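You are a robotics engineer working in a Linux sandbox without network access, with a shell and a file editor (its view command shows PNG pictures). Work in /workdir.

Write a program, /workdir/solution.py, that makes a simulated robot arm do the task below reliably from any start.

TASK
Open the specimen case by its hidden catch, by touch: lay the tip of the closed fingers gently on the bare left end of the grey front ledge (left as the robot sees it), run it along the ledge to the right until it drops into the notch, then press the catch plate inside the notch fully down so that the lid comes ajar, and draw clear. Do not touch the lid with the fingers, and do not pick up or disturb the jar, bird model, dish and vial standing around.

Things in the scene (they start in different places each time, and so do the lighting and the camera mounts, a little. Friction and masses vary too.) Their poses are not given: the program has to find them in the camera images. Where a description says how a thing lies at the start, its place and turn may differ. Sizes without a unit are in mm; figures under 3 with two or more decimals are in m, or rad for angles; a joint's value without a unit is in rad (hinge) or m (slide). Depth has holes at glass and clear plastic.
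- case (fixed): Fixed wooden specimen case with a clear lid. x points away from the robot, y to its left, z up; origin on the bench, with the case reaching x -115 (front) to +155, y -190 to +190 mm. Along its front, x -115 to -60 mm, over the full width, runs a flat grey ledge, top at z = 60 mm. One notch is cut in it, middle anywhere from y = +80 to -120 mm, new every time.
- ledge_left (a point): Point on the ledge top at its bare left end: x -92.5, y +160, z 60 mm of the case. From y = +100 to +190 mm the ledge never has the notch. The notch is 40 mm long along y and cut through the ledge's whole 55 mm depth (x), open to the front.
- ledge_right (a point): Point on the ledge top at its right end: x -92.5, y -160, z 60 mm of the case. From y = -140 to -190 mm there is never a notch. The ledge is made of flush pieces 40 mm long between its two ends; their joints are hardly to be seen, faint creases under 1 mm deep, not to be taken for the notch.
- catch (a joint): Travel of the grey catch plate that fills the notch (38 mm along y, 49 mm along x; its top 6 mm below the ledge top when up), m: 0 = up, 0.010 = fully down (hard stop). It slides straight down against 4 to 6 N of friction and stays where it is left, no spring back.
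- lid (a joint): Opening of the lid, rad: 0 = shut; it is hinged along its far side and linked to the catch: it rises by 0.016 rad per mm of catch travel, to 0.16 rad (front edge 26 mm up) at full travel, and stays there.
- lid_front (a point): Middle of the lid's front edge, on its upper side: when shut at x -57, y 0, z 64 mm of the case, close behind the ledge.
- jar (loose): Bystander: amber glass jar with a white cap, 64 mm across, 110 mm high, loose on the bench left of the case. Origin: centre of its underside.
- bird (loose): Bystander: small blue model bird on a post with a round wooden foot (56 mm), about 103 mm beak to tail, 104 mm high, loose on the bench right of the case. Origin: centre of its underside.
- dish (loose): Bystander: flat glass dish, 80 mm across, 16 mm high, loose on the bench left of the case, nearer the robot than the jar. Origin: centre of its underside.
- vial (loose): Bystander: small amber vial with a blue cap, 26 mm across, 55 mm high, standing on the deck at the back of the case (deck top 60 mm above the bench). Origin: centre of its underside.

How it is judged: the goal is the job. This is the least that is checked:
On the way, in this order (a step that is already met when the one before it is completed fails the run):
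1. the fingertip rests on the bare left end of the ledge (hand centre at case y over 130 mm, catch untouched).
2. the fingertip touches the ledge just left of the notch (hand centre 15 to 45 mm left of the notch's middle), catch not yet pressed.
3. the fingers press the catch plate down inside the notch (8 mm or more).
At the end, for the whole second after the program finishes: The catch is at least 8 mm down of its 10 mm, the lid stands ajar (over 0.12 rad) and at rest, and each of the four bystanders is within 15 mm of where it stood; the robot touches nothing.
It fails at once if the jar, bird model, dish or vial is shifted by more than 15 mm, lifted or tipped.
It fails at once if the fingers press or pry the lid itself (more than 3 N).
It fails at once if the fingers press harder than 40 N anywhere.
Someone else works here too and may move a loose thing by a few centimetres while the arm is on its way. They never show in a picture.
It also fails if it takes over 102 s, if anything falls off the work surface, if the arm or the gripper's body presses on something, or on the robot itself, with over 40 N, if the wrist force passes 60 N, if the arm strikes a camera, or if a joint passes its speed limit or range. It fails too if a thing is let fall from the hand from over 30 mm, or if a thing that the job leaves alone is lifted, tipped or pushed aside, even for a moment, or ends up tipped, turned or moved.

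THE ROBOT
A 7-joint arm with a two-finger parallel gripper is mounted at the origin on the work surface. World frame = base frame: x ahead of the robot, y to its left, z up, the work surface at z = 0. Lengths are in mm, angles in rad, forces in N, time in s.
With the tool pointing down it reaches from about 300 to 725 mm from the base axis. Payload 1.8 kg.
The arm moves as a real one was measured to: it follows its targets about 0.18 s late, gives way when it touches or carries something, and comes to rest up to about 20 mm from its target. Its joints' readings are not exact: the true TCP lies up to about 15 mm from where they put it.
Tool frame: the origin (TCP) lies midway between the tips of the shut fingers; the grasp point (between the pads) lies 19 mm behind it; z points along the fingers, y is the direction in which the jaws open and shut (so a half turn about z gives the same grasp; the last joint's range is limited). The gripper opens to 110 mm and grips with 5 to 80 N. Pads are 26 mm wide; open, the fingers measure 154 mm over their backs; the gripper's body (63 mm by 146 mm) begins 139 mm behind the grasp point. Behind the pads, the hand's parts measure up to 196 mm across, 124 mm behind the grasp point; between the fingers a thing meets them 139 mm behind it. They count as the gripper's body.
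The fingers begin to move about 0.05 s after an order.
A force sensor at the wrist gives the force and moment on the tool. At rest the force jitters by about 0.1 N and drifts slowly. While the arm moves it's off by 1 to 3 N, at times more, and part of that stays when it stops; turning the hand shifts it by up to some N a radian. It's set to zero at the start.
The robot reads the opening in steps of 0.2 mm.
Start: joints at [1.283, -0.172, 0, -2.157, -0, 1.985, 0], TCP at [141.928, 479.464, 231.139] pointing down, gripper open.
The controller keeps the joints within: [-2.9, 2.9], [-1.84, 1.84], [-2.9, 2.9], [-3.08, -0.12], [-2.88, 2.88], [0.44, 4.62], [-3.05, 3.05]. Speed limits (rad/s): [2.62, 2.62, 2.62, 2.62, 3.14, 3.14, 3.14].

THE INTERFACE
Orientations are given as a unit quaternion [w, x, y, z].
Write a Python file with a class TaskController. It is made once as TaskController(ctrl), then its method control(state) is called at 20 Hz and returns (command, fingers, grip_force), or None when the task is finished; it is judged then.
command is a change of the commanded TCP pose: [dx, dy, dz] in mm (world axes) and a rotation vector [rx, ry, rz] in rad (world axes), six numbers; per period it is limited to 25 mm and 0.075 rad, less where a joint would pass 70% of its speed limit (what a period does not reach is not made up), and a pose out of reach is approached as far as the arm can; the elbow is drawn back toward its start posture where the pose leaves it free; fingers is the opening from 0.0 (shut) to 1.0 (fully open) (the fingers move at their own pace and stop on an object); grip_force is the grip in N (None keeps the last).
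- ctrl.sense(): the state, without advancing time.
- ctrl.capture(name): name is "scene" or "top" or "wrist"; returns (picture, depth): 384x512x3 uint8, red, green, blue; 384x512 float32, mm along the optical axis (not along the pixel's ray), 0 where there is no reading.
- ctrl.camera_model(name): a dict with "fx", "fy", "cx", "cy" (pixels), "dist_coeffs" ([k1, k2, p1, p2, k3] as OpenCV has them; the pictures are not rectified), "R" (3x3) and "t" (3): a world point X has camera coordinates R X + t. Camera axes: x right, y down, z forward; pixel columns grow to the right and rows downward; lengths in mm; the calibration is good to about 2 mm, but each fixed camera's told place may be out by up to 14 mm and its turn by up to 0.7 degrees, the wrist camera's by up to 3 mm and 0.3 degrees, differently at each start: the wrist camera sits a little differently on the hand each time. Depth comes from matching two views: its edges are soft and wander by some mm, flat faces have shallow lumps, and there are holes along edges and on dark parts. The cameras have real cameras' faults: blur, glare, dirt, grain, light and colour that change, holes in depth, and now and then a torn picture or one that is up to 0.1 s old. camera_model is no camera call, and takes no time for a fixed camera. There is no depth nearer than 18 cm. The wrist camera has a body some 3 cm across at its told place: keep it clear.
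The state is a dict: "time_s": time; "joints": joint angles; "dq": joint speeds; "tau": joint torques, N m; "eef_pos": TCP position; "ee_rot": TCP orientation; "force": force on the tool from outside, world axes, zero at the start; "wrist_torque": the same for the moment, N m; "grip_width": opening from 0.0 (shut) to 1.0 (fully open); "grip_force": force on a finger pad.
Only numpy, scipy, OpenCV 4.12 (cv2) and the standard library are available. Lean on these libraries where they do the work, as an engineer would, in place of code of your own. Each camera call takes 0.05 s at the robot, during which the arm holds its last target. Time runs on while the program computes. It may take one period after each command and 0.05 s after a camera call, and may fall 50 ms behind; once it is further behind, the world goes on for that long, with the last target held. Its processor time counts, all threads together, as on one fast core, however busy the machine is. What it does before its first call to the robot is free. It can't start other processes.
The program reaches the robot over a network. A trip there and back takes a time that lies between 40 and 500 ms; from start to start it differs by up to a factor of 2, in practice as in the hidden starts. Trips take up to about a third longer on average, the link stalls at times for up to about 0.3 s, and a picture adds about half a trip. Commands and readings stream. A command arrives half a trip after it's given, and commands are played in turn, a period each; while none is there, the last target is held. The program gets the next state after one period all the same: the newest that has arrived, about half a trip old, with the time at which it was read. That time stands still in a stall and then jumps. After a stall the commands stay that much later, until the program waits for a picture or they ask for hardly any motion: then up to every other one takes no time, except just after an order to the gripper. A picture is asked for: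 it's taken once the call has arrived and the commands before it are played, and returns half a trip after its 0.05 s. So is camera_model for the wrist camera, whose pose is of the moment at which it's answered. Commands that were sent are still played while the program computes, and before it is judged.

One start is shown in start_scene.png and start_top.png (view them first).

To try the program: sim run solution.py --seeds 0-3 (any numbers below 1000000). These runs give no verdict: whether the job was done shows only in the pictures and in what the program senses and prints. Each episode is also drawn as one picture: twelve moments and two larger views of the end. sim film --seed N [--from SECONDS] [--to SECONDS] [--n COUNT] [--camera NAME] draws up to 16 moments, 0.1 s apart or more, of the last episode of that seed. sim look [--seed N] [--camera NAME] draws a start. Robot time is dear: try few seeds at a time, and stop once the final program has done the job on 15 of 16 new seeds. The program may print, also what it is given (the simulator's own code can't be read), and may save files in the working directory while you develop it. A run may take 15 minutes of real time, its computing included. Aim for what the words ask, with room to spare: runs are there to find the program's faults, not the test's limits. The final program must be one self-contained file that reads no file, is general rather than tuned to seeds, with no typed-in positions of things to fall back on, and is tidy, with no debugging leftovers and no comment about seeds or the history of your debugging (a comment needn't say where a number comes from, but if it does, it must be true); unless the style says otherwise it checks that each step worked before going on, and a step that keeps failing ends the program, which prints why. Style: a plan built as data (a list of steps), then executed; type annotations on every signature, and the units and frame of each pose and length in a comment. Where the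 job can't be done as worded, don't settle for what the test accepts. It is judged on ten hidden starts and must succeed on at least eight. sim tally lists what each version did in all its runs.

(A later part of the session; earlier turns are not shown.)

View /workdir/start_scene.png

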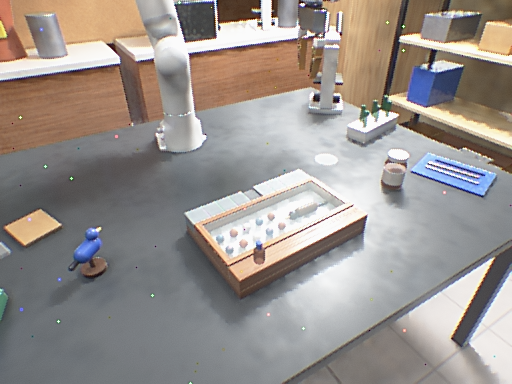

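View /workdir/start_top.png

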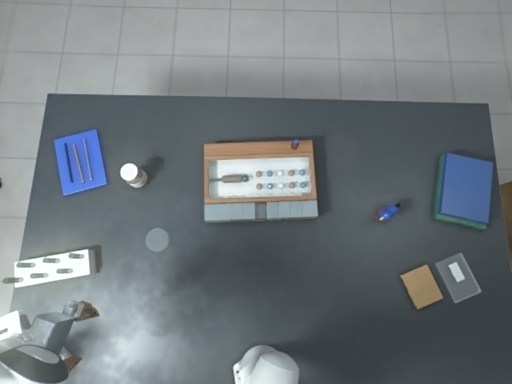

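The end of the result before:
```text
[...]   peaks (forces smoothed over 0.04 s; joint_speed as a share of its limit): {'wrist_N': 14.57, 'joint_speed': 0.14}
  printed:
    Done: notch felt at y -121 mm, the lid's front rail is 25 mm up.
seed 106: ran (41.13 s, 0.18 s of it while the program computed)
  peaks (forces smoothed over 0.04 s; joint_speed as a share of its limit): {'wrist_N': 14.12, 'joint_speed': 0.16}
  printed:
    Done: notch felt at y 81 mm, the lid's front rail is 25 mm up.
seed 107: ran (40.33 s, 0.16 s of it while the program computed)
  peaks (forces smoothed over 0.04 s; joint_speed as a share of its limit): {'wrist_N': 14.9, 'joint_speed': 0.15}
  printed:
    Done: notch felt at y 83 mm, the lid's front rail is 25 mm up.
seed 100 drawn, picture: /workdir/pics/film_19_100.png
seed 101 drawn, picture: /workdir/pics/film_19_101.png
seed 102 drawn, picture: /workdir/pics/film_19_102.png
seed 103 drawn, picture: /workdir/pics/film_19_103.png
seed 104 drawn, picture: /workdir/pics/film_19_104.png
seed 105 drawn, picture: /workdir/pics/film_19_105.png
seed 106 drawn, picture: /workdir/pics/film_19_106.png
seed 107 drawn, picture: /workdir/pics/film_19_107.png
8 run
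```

```bash
cd /workdir; sim run solution.py --seeds 108-115; sim tally; cat solution.py
```

View /workdir/pics/film_19_104.png

```text
seed 108: ran (44.78 s, 0.2 s of it while the program computed)
  peaks (forces smoothed over 0.04 s; joint_speed as a share of its limit): {'wrist_N': 14.35, 'joint_speed': 0.16}
  printed:
    Done: notch felt at y 41 mm, the lid's front rail is 25 mm up.
seed 109: ran (50.36 s, 0.21 s of it while the program computed)
  peaks (forces smoothed over 0.04 s; joint_speed as a share of its limit): {'wrist_N': 14.92, 'joint_speed': 0.18}
  printed:
    Done: notch felt at y -46 mm, the lid's front rail is 25 mm up.
seed 110: ran (55.56 s, 0.22 s of it while the program computed)
  peaks (forces smoothed over 0.04 s; joint_speed as a share of its limit): {'wrist_N': 14.94, 'joint_speed': 0.16}
  printed:
    Done: notch felt at y -82 mm, the lid's front rail is 25 mm up.
seed 111: ran (46.63 s, 0.2 s of it while the program computed)
  peaks (forces smoothed over 0.04 s; joint_speed as a share of its limit): {'wrist_N': 14.26, 'joint_speed': 0.17}
  printed:
    Done: notch felt at y -9 mm, the lid's front rail is 25 mm up.
seed 112: ran (41.59 s, 0.16 s of it while the program computed)
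  peaks (forces smoothed over 0.04 s; joint_speed as a share of its limit): {'wrist_N': 14.31, 'joint_speed': 0.15}
  printed:
    Done: notch felt at y 83 mm, the lid's front rail is 25 mm up.
seed 113: ran (48.4 s, 0.18 s of it while the program computed)
  peaks (forces smoothed over 0.04 s; joint_speed as a share of its limit): {'wrist_N': 13.74, 'joint_speed': 0.17}
  printed:
    Done: notch felt at y -39 mm, the lid's front rail is 25 mm up.
seed 114: ran (53.49 s, 0.16 s of it while the program computed)
  peaks (forces smoothed over 0.04 s; joint_speed as a share of its limit): {'wrist_N': 13.61, 'joint_speed': 0.18}
  printed:
    Done: notch felt at y -80 mm, the lid's front rail is 25 mm up.
seed 115: ran (45.88 s, 0.18 s of it while the program computed)
  peaks (forces smoothed over 0.04 s; joint_speed as a share of its limit): {'wrist_N': 14.04, 'joint_speed': 0.15}
  printed:
    Done: notch felt at y -0 mm, the lid's front rail is 25 mm up.
seed 108 drawn, picture: /workdir/pics/film_27_108.png
seed 109 drawn, picture: /workdir/pics/film_27_109.png
seed 110 drawn, picture: /workdir/pics/film_27_110.png
seed 111 drawn, picture: /workdir/pics/film_27_111.png
seed 112 drawn, picture: /workdir/pics/film_27_112.png
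seed 113 drawn, picture: /workdir/pics/film_27_113.png
seed 114 drawn, picture: /workdir/pics/film_27_114.png
seed 115 drawn, picture: /workdir/pics/film_27_115.png
8 run
version 1, probe.py: 2 runs, on seeds 1-2; peak wrist force 1 N, highest fall 0 mm, largest shift of a thing to be left alone 0 mm
version 2, exp.py: 2 runs, on seeds 3-4; peak wrist force 7 N, highest fall 0 mm, largest shift of a thing to be left alone 0 mm
version 3, dev.py: 2 runs, on seeds 1-2; peak wrist force 16 N, highest fall 0 mm, largest shift of a thing to be left alone 0 mm
version 4, dev.py: 4 runs, on seeds 5-8; peak wrist force 15 N, highest fall 0 mm, largest shift of a thing to be left alone 0 mm
version 5, fault.py: 1 runs, on seeds 8; peak wrist force 14 N, highest fall 0 mm, largest shift of a thing to be left alone 0 mm
version 6, solution.py as it stands: 16 runs, on seeds 100-115; peak wrist force 15 N, highest fall 0 mm, largest shift of a thing to be left alone 0 mm
"""Open the specimen case by feeling along its ledge for the catch and pressing it.

Units: mm, rad, N, s.  Frames:
  world  the robot's base frame, as the arm's joint readings give it;
  case   origin on the bench, x from the ledge to the back, y to the left, z up;
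  tool   origin between the fingertips, z along the fingers, y along the jaws' travel.
The cameras place the case; the notch is found by touch.
"""
from collections import deque
from dataclasses import dataclass
from typing import Any, Callable, Generator, Optional

import cv2
import numpy as np
from scipy.optimize import least_squares
from scipy.spatial.transform import Rotation

Array = np.ndarray
Command = tuple[Array, float, float]  # pose change (mm, rad; world), finger opening, grip (N)
Motion = Generator[Command, None, None]

PERIOD = 0.05  # s
DEADLINE = 95.0  # s; leaves time to lift the hand before the limit
MAX_TRIES = 3  # for each step
SAFE_Z, RECOVERY_LIFT = 130.0, 70.0  # mm, world: a tip below SAFE_Z is lifted after a failed step

# The case: mm, case frame.
FRONT_X, BACK_X, HALF_WIDTH = -115.0, 155.0, 190.0
LEDGE_BACK_X, LEDGE_Z = -60.0, 60.0
TRACK_X, START_Y = -92.5, 160.0  # the line the tip follows, and where it is laid down
NOTCH_Y_RANGE = (-120.0, 80.0)  # of the notch's middle
NOTCH_LENGTH, NOTCH_DEPTH, CATCH_TRAVEL = 40.0, 6.0, 10.0
LID_FRONT_X, LID_Z = -57.0, 64.0
LID_RISE = 26.0  # of the lid's front edge at full travel

# Places of the fingertip: mm, case frame.
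SURVEY = (-130.0, 60.0, 220.0)
ABOVE_START = (TRACK_X, START_Y, LEDGE_Z + 35.0)
CLEAR_X, CLEAR_Z = -125.0, 170.0
HOVER = 14.0  # mm above a surface, from where the tip feels its way down
TOOL_DOWN = Rotation.from_euler("x", np.pi)  # tool in the case frame: jaws along the ledge

# Touch.  The gains are low because the arm answers about half a second late.
GRIP = 15.0  # N, holds the fingers shut
SLIDE_FORCE, PLATE_FORCE, PRESS_FORCE = 4.0, 2.0, 14.0  # N, downward
FORCE_LIMIT_FREE, FORCE_LIMIT_TOUCH = 12.0, 24.0  # N, at the wrist
TRAVEL_SPEED, APPROACH_SPEED = 150.0, 70.0  # mm/s, mean
SLIDE_SPEED, FEEL_SPEED, PRESS_SPEED = 11.0, 4.0, 7.0  # mm/s
POSITION_GAIN = 1.0  # mm/s for each mm of error
FORCE_GAIN = 1.2  # mm/s for each N of error
TRACK_TOLERANCE = 13.0  # mm across the ledge; within it the fingers are clear of the lid
SLACK = 4.0  # mm sideways, allowed to a tip that is not sliding
DROP = 3.0  # mm; deeper than a crease, shallower than the notch
EDGE_SINK, EDGE_OVERRUN = 1.5, 2.0  # mm the tip has sunk when it is this many mm past the notch's edge


class StepFailed(Exception):
    """A step did not do what it was meant to; the message says why."""


@dataclass(frozen=True)
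class Frame:
    """A rigid frame: its axes and origin (mm) in the world frame."""

    rotation: Rotation
    origin: Array

    def to_world(self, points: Array) -> Array:
        return self.rotation.apply(points) + self.origin

    def to_local(self, points: Array) -> Array:
        return (points - self.origin) @ self.rotation.as_matrix()

    def moved(self, x: float, y: float, yaw: float) -> "Frame":
        """This frame shifted (mm) and turned (rad) within its own x-y plane."""
        return Frame(self.rotation * Rotation.from_euler("z", yaw), self.to_world(np.array([x, y, 0.0])))


# ---------------------------------------------------------------- vision

def depth_points(depth: Array, model: dict[str, Any]) -> Array:
    """The depth picture's readings as N x 3 points (mm, world)."""
    rows, cols = np.nonzero(depth > 0)
    if len(rows) < 5000:
        raise StepFailed("the picture has hardly any depth")
    matrix = np.array([[model["fx"], 0, model["cx"]], [0, model["fy"], model["cy"]], [0, 0, 1.0]])
    pixels = np.column_stack([cols, rows]).astype(np.float32)[:, None]
    rays = cv2.undistortPoints(pixels, matrix, np.asarray(model["dist_coeffs"], float))[:, 0]
    in_camera = np.column_stack([rays, np.ones(len(rays))]) * depth[rows, cols, None]
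    return (in_camera - model["t"]) @ np.asarray(model["R"])


def bench_frame(points: Array) -> Frame:
    """A frame lying in the bench top as seen in these points (mm, world)."""
    low = points[np.abs(points[:, 2]) < 35.0]
    if len(low) < 2000:
        raise StepFailed("the bench is not in view")
    low = low[:: len(low) // 2000]
    design = np.column_stack([low[:, :2], np.ones(len(low))])
    plane = least_squares(lambda c: design @ c - low[:, 2], [0.0, 0.0, np.median(low[:, 2])],
                          jac=lambda c: design, loss="soft_l1", x_scale=[0.003, 0.003, 1.0]).x
    tilt, _ = Rotation.align_vectors([[-plane[0], -plane[1], 1.0]], [[0.0, 0.0, 1.0]])
    return Frame(tilt, np.array([0.0, 0.0, plane[2]]))


def find_case(points: Array) -> Frame:
    """Rough case frame from a view of the whole bench (mm, world), by matching its outline."""
    cell, size, corner = 5.0, (220, 300), np.array([0.0, -750.0])  # mm; cells; mm, bench frame
    bench = bench_frame(points)
    local = bench.to_local(points)

    def occupied(mask: Array) -> Array:
        index = ((local[mask, :2] - corner) // cell).astype(int)
        index = index[np.all((index >= 0) & (index < size), axis=1)]
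        grid = np.zeros(size, np.float32)
        grid[index[:, 0], index[:, 1]] = 1.0
        return grid

    evidence = occupied(np.abs(local[:, 2] - LEDGE_Z) < 12.0) - occupied(np.abs(local[:, 2]) < 20.0)
    reach = 56  # cells from the template's middle to its side
    gx, gy = np.mgrid[-reach:reach + 1, -reach:reach + 1] * cell
    half_depth = (BACK_X - FRONT_X) / 2
    matches = []
    for yaw in np.radians(np.arange(-60.0, 60.1, 3.0)):
        outside = np.maximum(np.abs(gx * np.cos(yaw) + gy * np.sin(yaw)) - half_depth,
                             np.abs(gy * np.cos(yaw) - gx * np.sin(yaw)) - HALF_WIDTH)
        template = np.select([outside < 0.0, outside < 25.0], [1.0, -1.0]).astype(np.float32)
        _, score, _, (col, row) = cv2.minMaxLoc(cv2.matchTemplate(evidence, template, cv2.TM_CCORR))
        matches.append((score / np.abs(template).sum(), row, col, yaw))
    score, row, col, yaw = max(matches)
    if score < 0.25:
        raise StepFailed(f"nothing on the bench has the case's outline (match {score:.2f})")
    x, y = corner + (np.array([row, col]) + reach + 0.5) * cell
    return bench.moved(x, y, yaw).moved(-(FRONT_X + BACK_X) / 2, 0.0, 0.0)


def rim_points(top: Array, axis: int, sign: float, stations: Array) -> Array:
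    """The outermost of the points `top` (N x 2, mm) along sign * axis, one for each 10 mm strip."""
    rim = []
    for station in stations:
        strip = top[np.abs(top[:, 1 - axis] - station) < 5.0]
        if len(strip) >= 15:
            rim.append(strip[np.argsort(sign * strip[:, axis])[-2]])
    return np.array(rim).reshape(-1, 2)


def seated(frame: Frame, points: Array) -> Frame:
    """The frame set down on the bench as these points (mm, world) show it."""
    bench = bench_frame(points)
    x, y, _ = bench.to_local(frame.origin)
    heading = bench.rotation.inv().apply(frame.rotation.apply([1.0, 0.0, 0.0]))
    return bench.moved(x, y, np.arctan2(heading[1], heading[0]))


def refine_case(points: Array, guess: Frame) -> Frame:
    """Case frame from a close view (mm, world): its front and side rims are fitted to the outline."""
    case = seated(guess, points)
    points = points[np.abs(case.to_local(points)[:, 2] - LEDGE_Z) < 9.0]
    along_front, along_side = np.arange(-170.0, 171.0, 10.0), np.arange(-100.0, 101.0, 10.0)
    for margin in (22.0, 8.0):  # mm either side of the expected outline
        top = case.to_local(points)[:, :2]
        top = top[(top[:, 0] > FRONT_X - margin) & (np.abs(top[:, 1]) < HALF_WIDTH + margin)]
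        front = rim_points(top[top[:, 0] < LEDGE_BACK_X], 0, -1.0, along_front)
        sides = np.vstack([rim_points(top[sign * top[:, 1] > 140.0], 1, sign, along_side) for sign in (1.0, -1.0)])
        # Where the fingers hide the rim, a strip ends well short of it.
        front = front[front[:, 0] < FRONT_X + margin]
        sides = sides[np.abs(sides[:, 1]) > HALF_WIDTH - margin]
        if len(front) < 12 or len(sides) < 10:
            raise StepFailed("too little of the case's outline is in view")

        def misfit(pose: Array) -> Array:
            turn = Rotation.from_euler("z", pose[2]).as_matrix()[:2, :2]
            return np.concatenate([((front - pose[:2]) @ turn)[:, 0] - FRONT_X,
                                   np.abs(((sides - pose[:2]) @ turn)[:, 1]) - HALF_WIDTH])

        fit = least_squares(misfit, np.zeros(3), loss="soft_l1", x_scale=[1.0, 1.0, 0.005])
        case = case.moved(*fit.x)
    spread = np.median(np.abs(fit.fun))
    if spread > 3.0:
        raise StepFailed(f"the outline seen is {spread:.1f} mm off the case's")
    return case


def lid_rise(points: Array, case: Frame) -> float:
    """Height (mm) of the lid's front rail above its shut place, from a close view (mm, world)."""
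    x, y, z = seated(case, points).to_local(points).T
    rail = z[(x > LID_FRONT_X - 5.0) & (x < LID_FRONT_X + 25.0) & (np.abs(y) < 160.0)
             & (z > LID_Z - 2.0) & (z < LID_Z + LID_RISE + 10.0)]
    if len(rail) < 100:
        raise StepFailed("the lid's front rail is not in view")
    return float(np.median(rail) - LID_Z)


# ---------------------------------------------------------------- motion

class Arm:
    """Motion with the fingers shut.  Each motion yields one command a period."""

    def __init__(self) -> None:
        self.state: dict[str, Any] = {}
        self.force_zero = np.zeros(3)  # N, world
        self.recent: deque[dict[str, Any]] = deque(maxlen=40)

    def update(self, state: dict[str, Any]) -> None:
        self.state = state
        self.recent.append(state)

    @property
    def time(self) -> float:
        return float(self.state["time_s"])

    @property
    def tip(self) -> Array:
        """The fingertip (mm, world)."""
        return np.array(self.state["eef_pos"], float)

    @property
    def orientation(self) -> Rotation:
        """The tool's axes (world)."""
        return Rotation.from_quat(np.roll(self.state["ee_rot"], -1))

    def latest(self, key: str, span: float) -> Array:
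        """The readings of `key` over the last `span` s."""
        return np.array([state[key] for state in self.recent if state["time_s"] >= self.time - span])

    @property
    def force(self) -> Array:
        """Smoothed force on the tool (N, world)."""
        return self.latest("force", 0.12).mean(axis=0) - self.force_zero

    def zero_force(self) -> None:
        self.force_zero = self.latest("force", 0.3).mean(axis=0)

    def step(self, shift: Array, turn: Array, force_limit: float) -> Motion:
        """Shift (mm, world) and turn (rad, world) the target, unless the force is over the limit (N)."""
        load = np.linalg.norm(self.force)
        if load > force_limit:
            raise StepFailed(f"unexpected force of {load:.0f} N")
        yield np.concatenate([shift, turn]), 0.0, GRIP

    def glide(self, shift: Array, turn: Array, speed: float, force_limit: float) -> Motion:
        """A smooth shift (mm, world) and turn (rad, world) at a mean speed (mm/s)."""
        duration = max(np.linalg.norm(shift) / speed, np.linalg.norm(turn) / 0.5, 0.6)
        phase = np.linspace(0.0, np.pi, int(duration / PERIOD) + 1)
        for share in np.diff(-np.cos(phase) / 2):
            yield from self.step(share * shift, share * turn, force_limit)

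    def come_to_rest(self, force_limit: float) -> Motion:
        """Hold the target until the tip is still."""
        start = self.time
        while self.time < start + 0.5 or np.ptp(self.latest("eef_pos", 0.3), axis=0).max() > 0.4:
            if self.time > start + 4.0:
                raise StepFailed("the arm does not come to rest")
            yield from self.step(np.zeros(3), np.zeros(3), force_limit)

    def move(self, goal: Array, orientation: Rotation, speed: float, tolerance: float) -> Motion:
        """Take the tip through free space to within `tolerance` (mm) of `goal` (mm, world), at `speed` (mm/s)."""
        turn = (orientation * self.orientation.inv()).as_rotvec()
        yield from self.glide(goal - self.tip, turn, speed, FORCE_LIMIT_FREE)
        yield from self.come_to_rest(FORCE_LIMIT_FREE)
        start = self.time
        if np.linalg.norm(goal - self.tip) > tolerance:
            while np.linalg.norm(goal - self.tip) > tolerance:
                if self.time > start + 6.0:
                    raise StepFailed(f"the tip stays {np.linalg.norm(goal - self.tip):.0f} mm from its goal")
                velocity = np.clip(POSITION_GAIN * (goal - self.tip), -20.0, 20.0)
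                yield from self.step(velocity * PERIOD, np.zeros(3), FORCE_LIMIT_FREE)
            yield from self.come_to_rest(FORCE_LIMIT_FREE)

    def lift(self, height: float) -> Motion:
        """Raise the target straight up by `height` (mm), whatever the force."""
        yield from self.glide(np.array([0.0, 0.0, height]), np.zeros(3), APPROACH_SPEED, np.inf)
        for _ in range(int(0.6 / PERIOD)):
            yield from self.step(np.zeros(3), np.zeros(3), np.inf)


# ---------------------------------------------------------------- the job's steps

class Job:
    """The steps of the plan, and what they have learnt.  Each raises StepFailed if its check fails."""

    def __init__(self, ctrl: Any, arm: Arm) -> None:
        self.ctrl = ctrl
        self.arm = arm
        self.case: Optional[Frame] = None
        self.notch_y = np.nan  # mm, case frame: the notch's middle, as felt
        self.ledge_z = np.nan  # mm, case frame: the tip's height on the ledge beside the notch

    @property
    def tip(self) -> Array:
        """The fingertip (mm, case frame)."""
        return self.case.to_local(self.arm.tip)

    @property
    def pressure(self) -> float:
        """Force (N) with which the tip bears down."""
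        return float(self.case.rotation.inv().apply(self.arm.force)[2])

    def look(self, camera: str) -> Array:
        """What the camera sees, as points (mm, world)."""
        _, depth = self.ctrl.capture(camera)
        return depth_points(depth, self.ctrl.camera_model(camera))

    def go_to(self, place: tuple[float, float, float], speed: float, tolerance: float) -> Motion:
        """Take the tip to `place` (mm, case frame), pointing down; speed in mm/s, tolerance in mm."""
        goal = self.case.to_world(np.array(place))
        yield from self.arm.move(goal, self.case.rotation * TOOL_DOWN, speed, tolerance)

    def feel(self, goal_y: float, force: float, sink_speed: float, slack: float = 0.0) -> Motion:
        """One period on the track: toward `goal_y` (mm, case frame), bearing down with `force` (N).

        The target sinks no faster than `sink_speed` (mm/s).  Sideways errors within `slack` (mm) are
        left alone: correcting a tip that friction holds only winds the arm up, to spring when it lifts.
        """
        x, y, _ = self.tip
        if abs(x - TRACK_X) > TRACK_TOLERANCE:
            raise StepFailed(f"the tip has strayed {x - TRACK_X:+.0f} mm across the ledge")
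        error = np.array([TRACK_X - x, goal_y - y])
        sideways = np.clip(POSITION_GAIN * (error - np.clip(error, -slack, slack)), -SLIDE_SPEED, SLIDE_SPEED)
        velocity = np.append(sideways, max(FORCE_GAIN * (self.pressure - force), -sink_speed))
        yield from self.arm.step(self.case.rotation.apply(velocity) * PERIOD, np.zeros(3), FORCE_LIMIT_TOUCH)

    def bear_down(self, y: float, force: float, speed: float, floor: float) -> Motion:
        """Sink at `speed` (mm/s) until the tip rests with about `force` (N); `y` and `floor` in mm, case frame."""
        start = loose_at = self.arm.time
        while self.arm.time < loose_at + 0.7:
            if self.tip[2] < floor or self.arm.time > start + 14.0:
                raise StepFailed("the tip meets nothing firm")
            if self.pressure < 0.75 * force or np.ptp(self.arm.latest("eef_pos", 0.2)[:, 2]) > 0.4:
                loose_at = self.arm.time
            yield from self.feel(y, force, speed, SLACK)

    def locate_case(self) -> Motion:
        try:
            self.case = find_case(self.look("top"))
        except StepFailed:
            self.case = find_case(self.look("scene"))
        yield from ()

    def survey(self) -> Motion:
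        yield from self.go_to(SURVEY, TRAVEL_SPEED, 25.0)
        if self.arm.state["grip_width"] > 0.03:
            raise StepFailed("the fingers are not shut")
        points = self.look("wrist")
        self.case = refine_case(points, find_case(points))

    def line_up(self) -> Motion:
        """Fit the case again from just above the ledge, where the arm's own errors are those of the touch."""
        yield from self.go_to(ABOVE_START, APPROACH_SPEED, 8.0)
        case = refine_case(self.look("wrist"), self.case)
        start = np.array(ABOVE_START)
        shift = np.linalg.norm(case.to_world(start) - self.case.to_world(start))
        if shift > 18.0:
            raise StepFailed(f"two views of the case differ by {shift:.0f} mm")
        self.case = case

    def touch_ledge(self) -> Motion:
        yield from self.go_to((TRACK_X, START_Y, LEDGE_Z + HOVER), APPROACH_SPEED, 4.0)
        self.arm.zero_force()
        yield from self.bear_down(START_Y, SLIDE_FORCE, FEEL_SPEED, LEDGE_Z - 10.0)
        _, y, z = self.tip
        if abs(z - LEDGE_Z) > 8.0 or abs(y - START_Y) > 12.0:
            raise StepFailed(f"the tip rests at y {y:.0f}, z {z:.0f} mm, not on the ledge's left end")

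    def slide_to_notch(self) -> Motion:
        """Run right until the tip is DROP below the stretch of ledge it has just crossed."""
        trail = [self.tip]  # mm, case frame
        end_y = NOTCH_Y_RANGE[0] - NOTCH_LENGTH / 2
        timeout = self.arm.time + (START_Y - end_y) / SLIDE_SPEED + 8.0
        while self.tip[1] > end_y and self.arm.time < timeout:
            yield from self.feel(-HALF_WIDTH, SLIDE_FORCE, PRESS_SPEED)
            trail.append(self.tip)
            _, ys, zs = np.array(trail).T
            crossed = (ys > ys[-1] + 8.0) & (ys < ys[-1] + 45.0)
            if not crossed.any():
                continue
            level = np.median(zs[crossed])
            if zs[-1] < level - DROP:
                edge_y = ys[zs > level - EDGE_SINK][-1] + EDGE_OVERRUN
                self.notch_y, self.ledge_z = edge_y - NOTCH_LENGTH / 2, level
                if self.notch_y > NOTCH_Y_RANGE[1] + 15.0:
                    raise StepFailed(f"the tip dropped at y {edge_y:.0f} mm, where there is no notch")
                return
        raise StepFailed(f"no notch felt as far as y {self.tip[1]:.0f} mm")

    def centre_in_notch(self) -> Motion:
        """Go on to the notch's middle, too lightly to move the catch."""
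        start = self.arm.time
        while abs(self.tip[1] - self.notch_y) > 2.5:
            if self.arm.time > start + 8.0:
                raise StepFailed("the tip does not reach the notch's middle")
            yield from self.feel(self.notch_y, PLATE_FORCE, FEEL_SPEED)
        if self.tip[2] > self.ledge_z - DROP:
            raise StepFailed("the tip has come back up: that was not the notch")

    def press_catch(self) -> Motion:
        """Press well over the catch's friction, to its hard stop; after a lift, go back to the notch first."""
        if self.tip[2] > self.ledge_z + HOVER:
            yield from self.go_to((TRACK_X, self.notch_y, self.ledge_z + HOVER), APPROACH_SPEED, 3.0)
            self.arm.zero_force()
        stop_z = self.ledge_z - NOTCH_DEPTH - CATCH_TRAVEL
        yield from self.bear_down(self.notch_y, PRESS_FORCE, PRESS_SPEED, stop_z - 8.0)
        if self.tip[2] > stop_z + 1.5:
            raise StepFailed(f"the catch stopped {self.tip[2] - stop_z:.1f} mm short")

    def draw_clear(self) -> Motion:
        """Unload the tip, lift it out of the notch, then take it up and away from the lid."""
        start = self.arm.time
        while self.pressure > PLATE_FORCE and self.arm.time < start + 3.0:
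            yield from self.feel(self.notch_y, -PLATE_FORCE, 0.0, SLACK)
        rise = self.case.rotation.apply([-15.0, 0.0, 40.0])  # mm, leaning toward the notch's open front
        yield from self.arm.glide(rise, np.zeros(3), APPROACH_SPEED / 2, FORCE_LIMIT_TOUCH)
        yield from self.arm.come_to_rest(FORCE_LIMIT_FREE)
        yield from self.go_to((CLEAR_X, self.notch_y, CLEAR_Z), APPROACH_SPEED, 25.0)

    def check_lid(self) -> Motion:
        yield from self.arm.come_to_rest(FORCE_LIMIT_FREE)
        rise = lid_rise(self.look("wrist"), self.case)
        if rise < 0.85 * LID_RISE:
            raise StepFailed(f"the lid has risen only {rise:.0f} mm")
        print(f"Done: notch felt at y {self.notch_y:.0f} mm, the lid's front rail is {rise:.0f} mm up.")


# ---------------------------------------------------------------- the plan

@dataclass(frozen=True)
class Step:
    name: str
    action: Callable[[Job], Motion]
    retry_from: str  # the step to go back to if this one fails


PLAN = [
    Step("locate the case", Job.locate_case, retry_from="locate the case"),
    Step("survey from above", Job.survey, retry_from="survey from above"),
    Step("line up", Job.line_up, retry_from="survey from above"),
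    Step("touch the ledge", Job.touch_ledge, retry_from="line up"),
    Step("slide to the notch", Job.slide_to_notch, retry_from="line up"),
    Step("centre in the notch", Job.centre_in_notch, retry_from="line up"),
    Step("press the catch", Job.press_catch, retry_from="press the catch"),
    Step("draw clear", Job.draw_clear, retry_from="draw clear"),
    Step("check the lid", Job.check_lid, retry_from="press the catch"),
]


class TaskController:
    """Executes PLAN.  After a failed step the hand is lifted and the plan resumes at an earlier step."""

    def __init__(self, ctrl: Any) -> None:
        self.arm = Arm()
        self.job = Job(ctrl, self.arm)
        self.commands = self.execute(PLAN)

    def control(self, state: dict[str, Any]) -> Optional[Command]:
        self.arm.update(state)
        return next(self.commands, None)

    def execute(self, plan: list[Step]) -> Motion:
        names = [step.name for step in plan]
        failures = dict.fromkeys(names, 0)
        index = 0
        while index < len(plan):
            step = plan[index]
            try:
                for command in step.action(self.job):
                    if self.arm.time > DEADLINE:
                        raise StepFailed("out of time")
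                    yield command
                index += 1
            except StepFailed as reason:
                failures[step.name] += 1
                print(f"{self.arm.time:.1f} s: '{step.name}' failed: {reason}")
                if self.arm.tip[2] < SAFE_Z:
                    yield from self.arm.lift(RECOVERY_LIFT)
                if failures[step.name] >= MAX_TRIES or self.arm.time > DEADLINE:
                    print(f"Giving up at '{step.name}': {reason}")
                    return
                index = names.index(step.retry_from)
```

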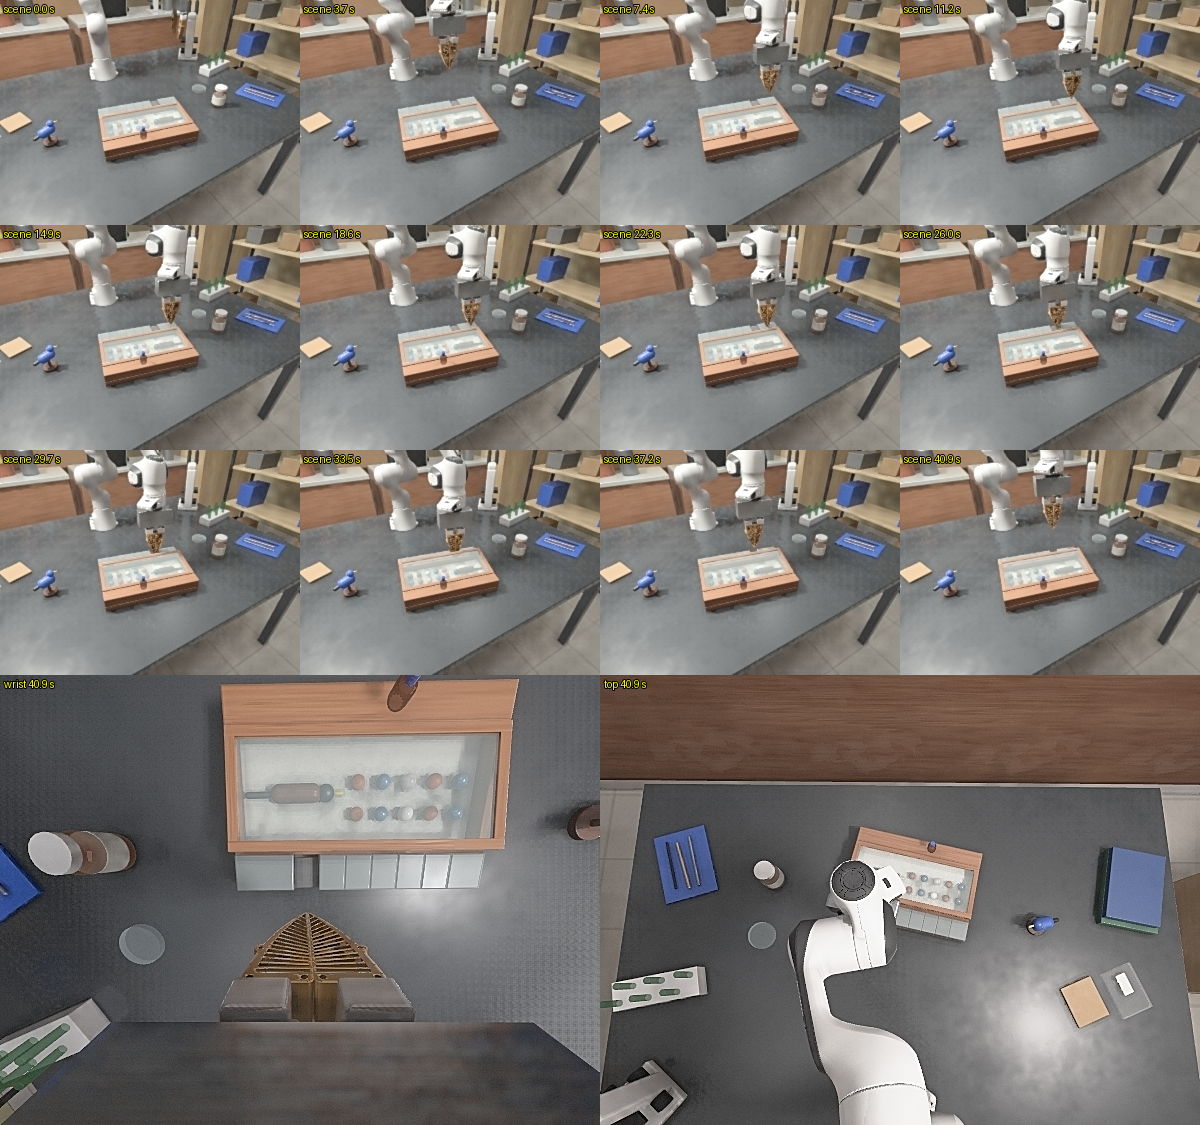

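```bash
cd /workdir; sim film --seed 111 --from 28 --to 42 --n 12 --camera wrist; sim film --seed 109 --from 32 --to 46 --n 12 --camera wrist
```

```text
picture: /workdir/pics/part_0_111.png
picture: /workdir/pics/part_1_109.png
```

View /workdir/pics/part_0_111.png

View /workdir/pics/part_1_109.png

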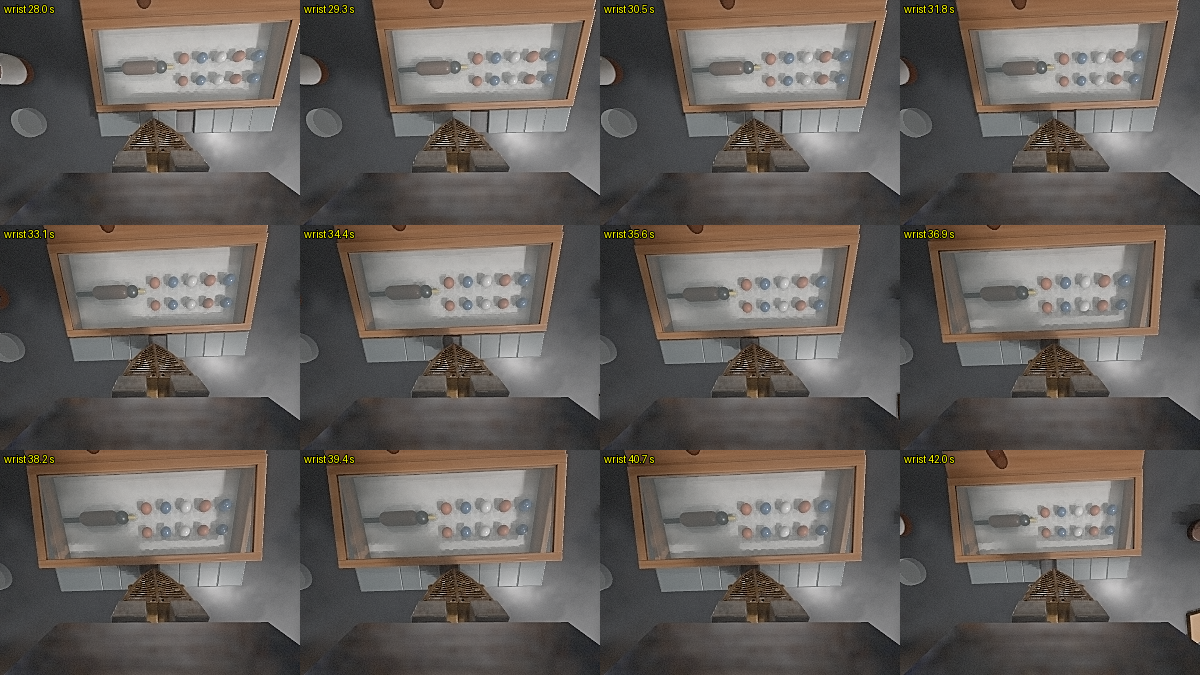

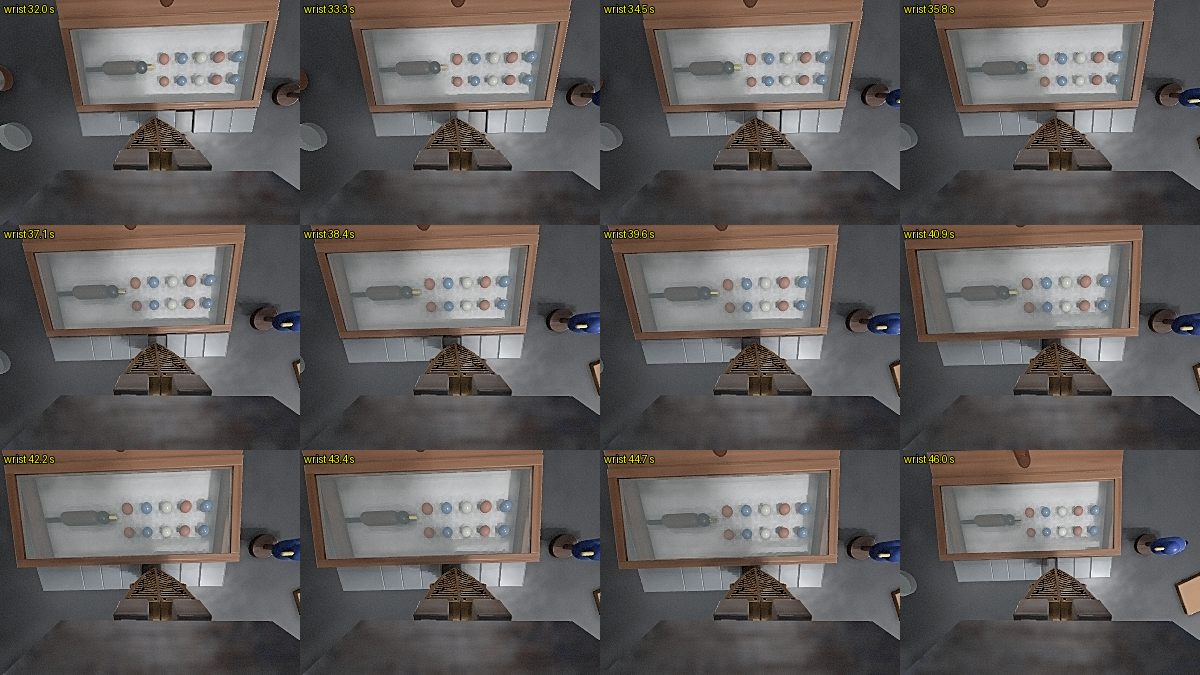

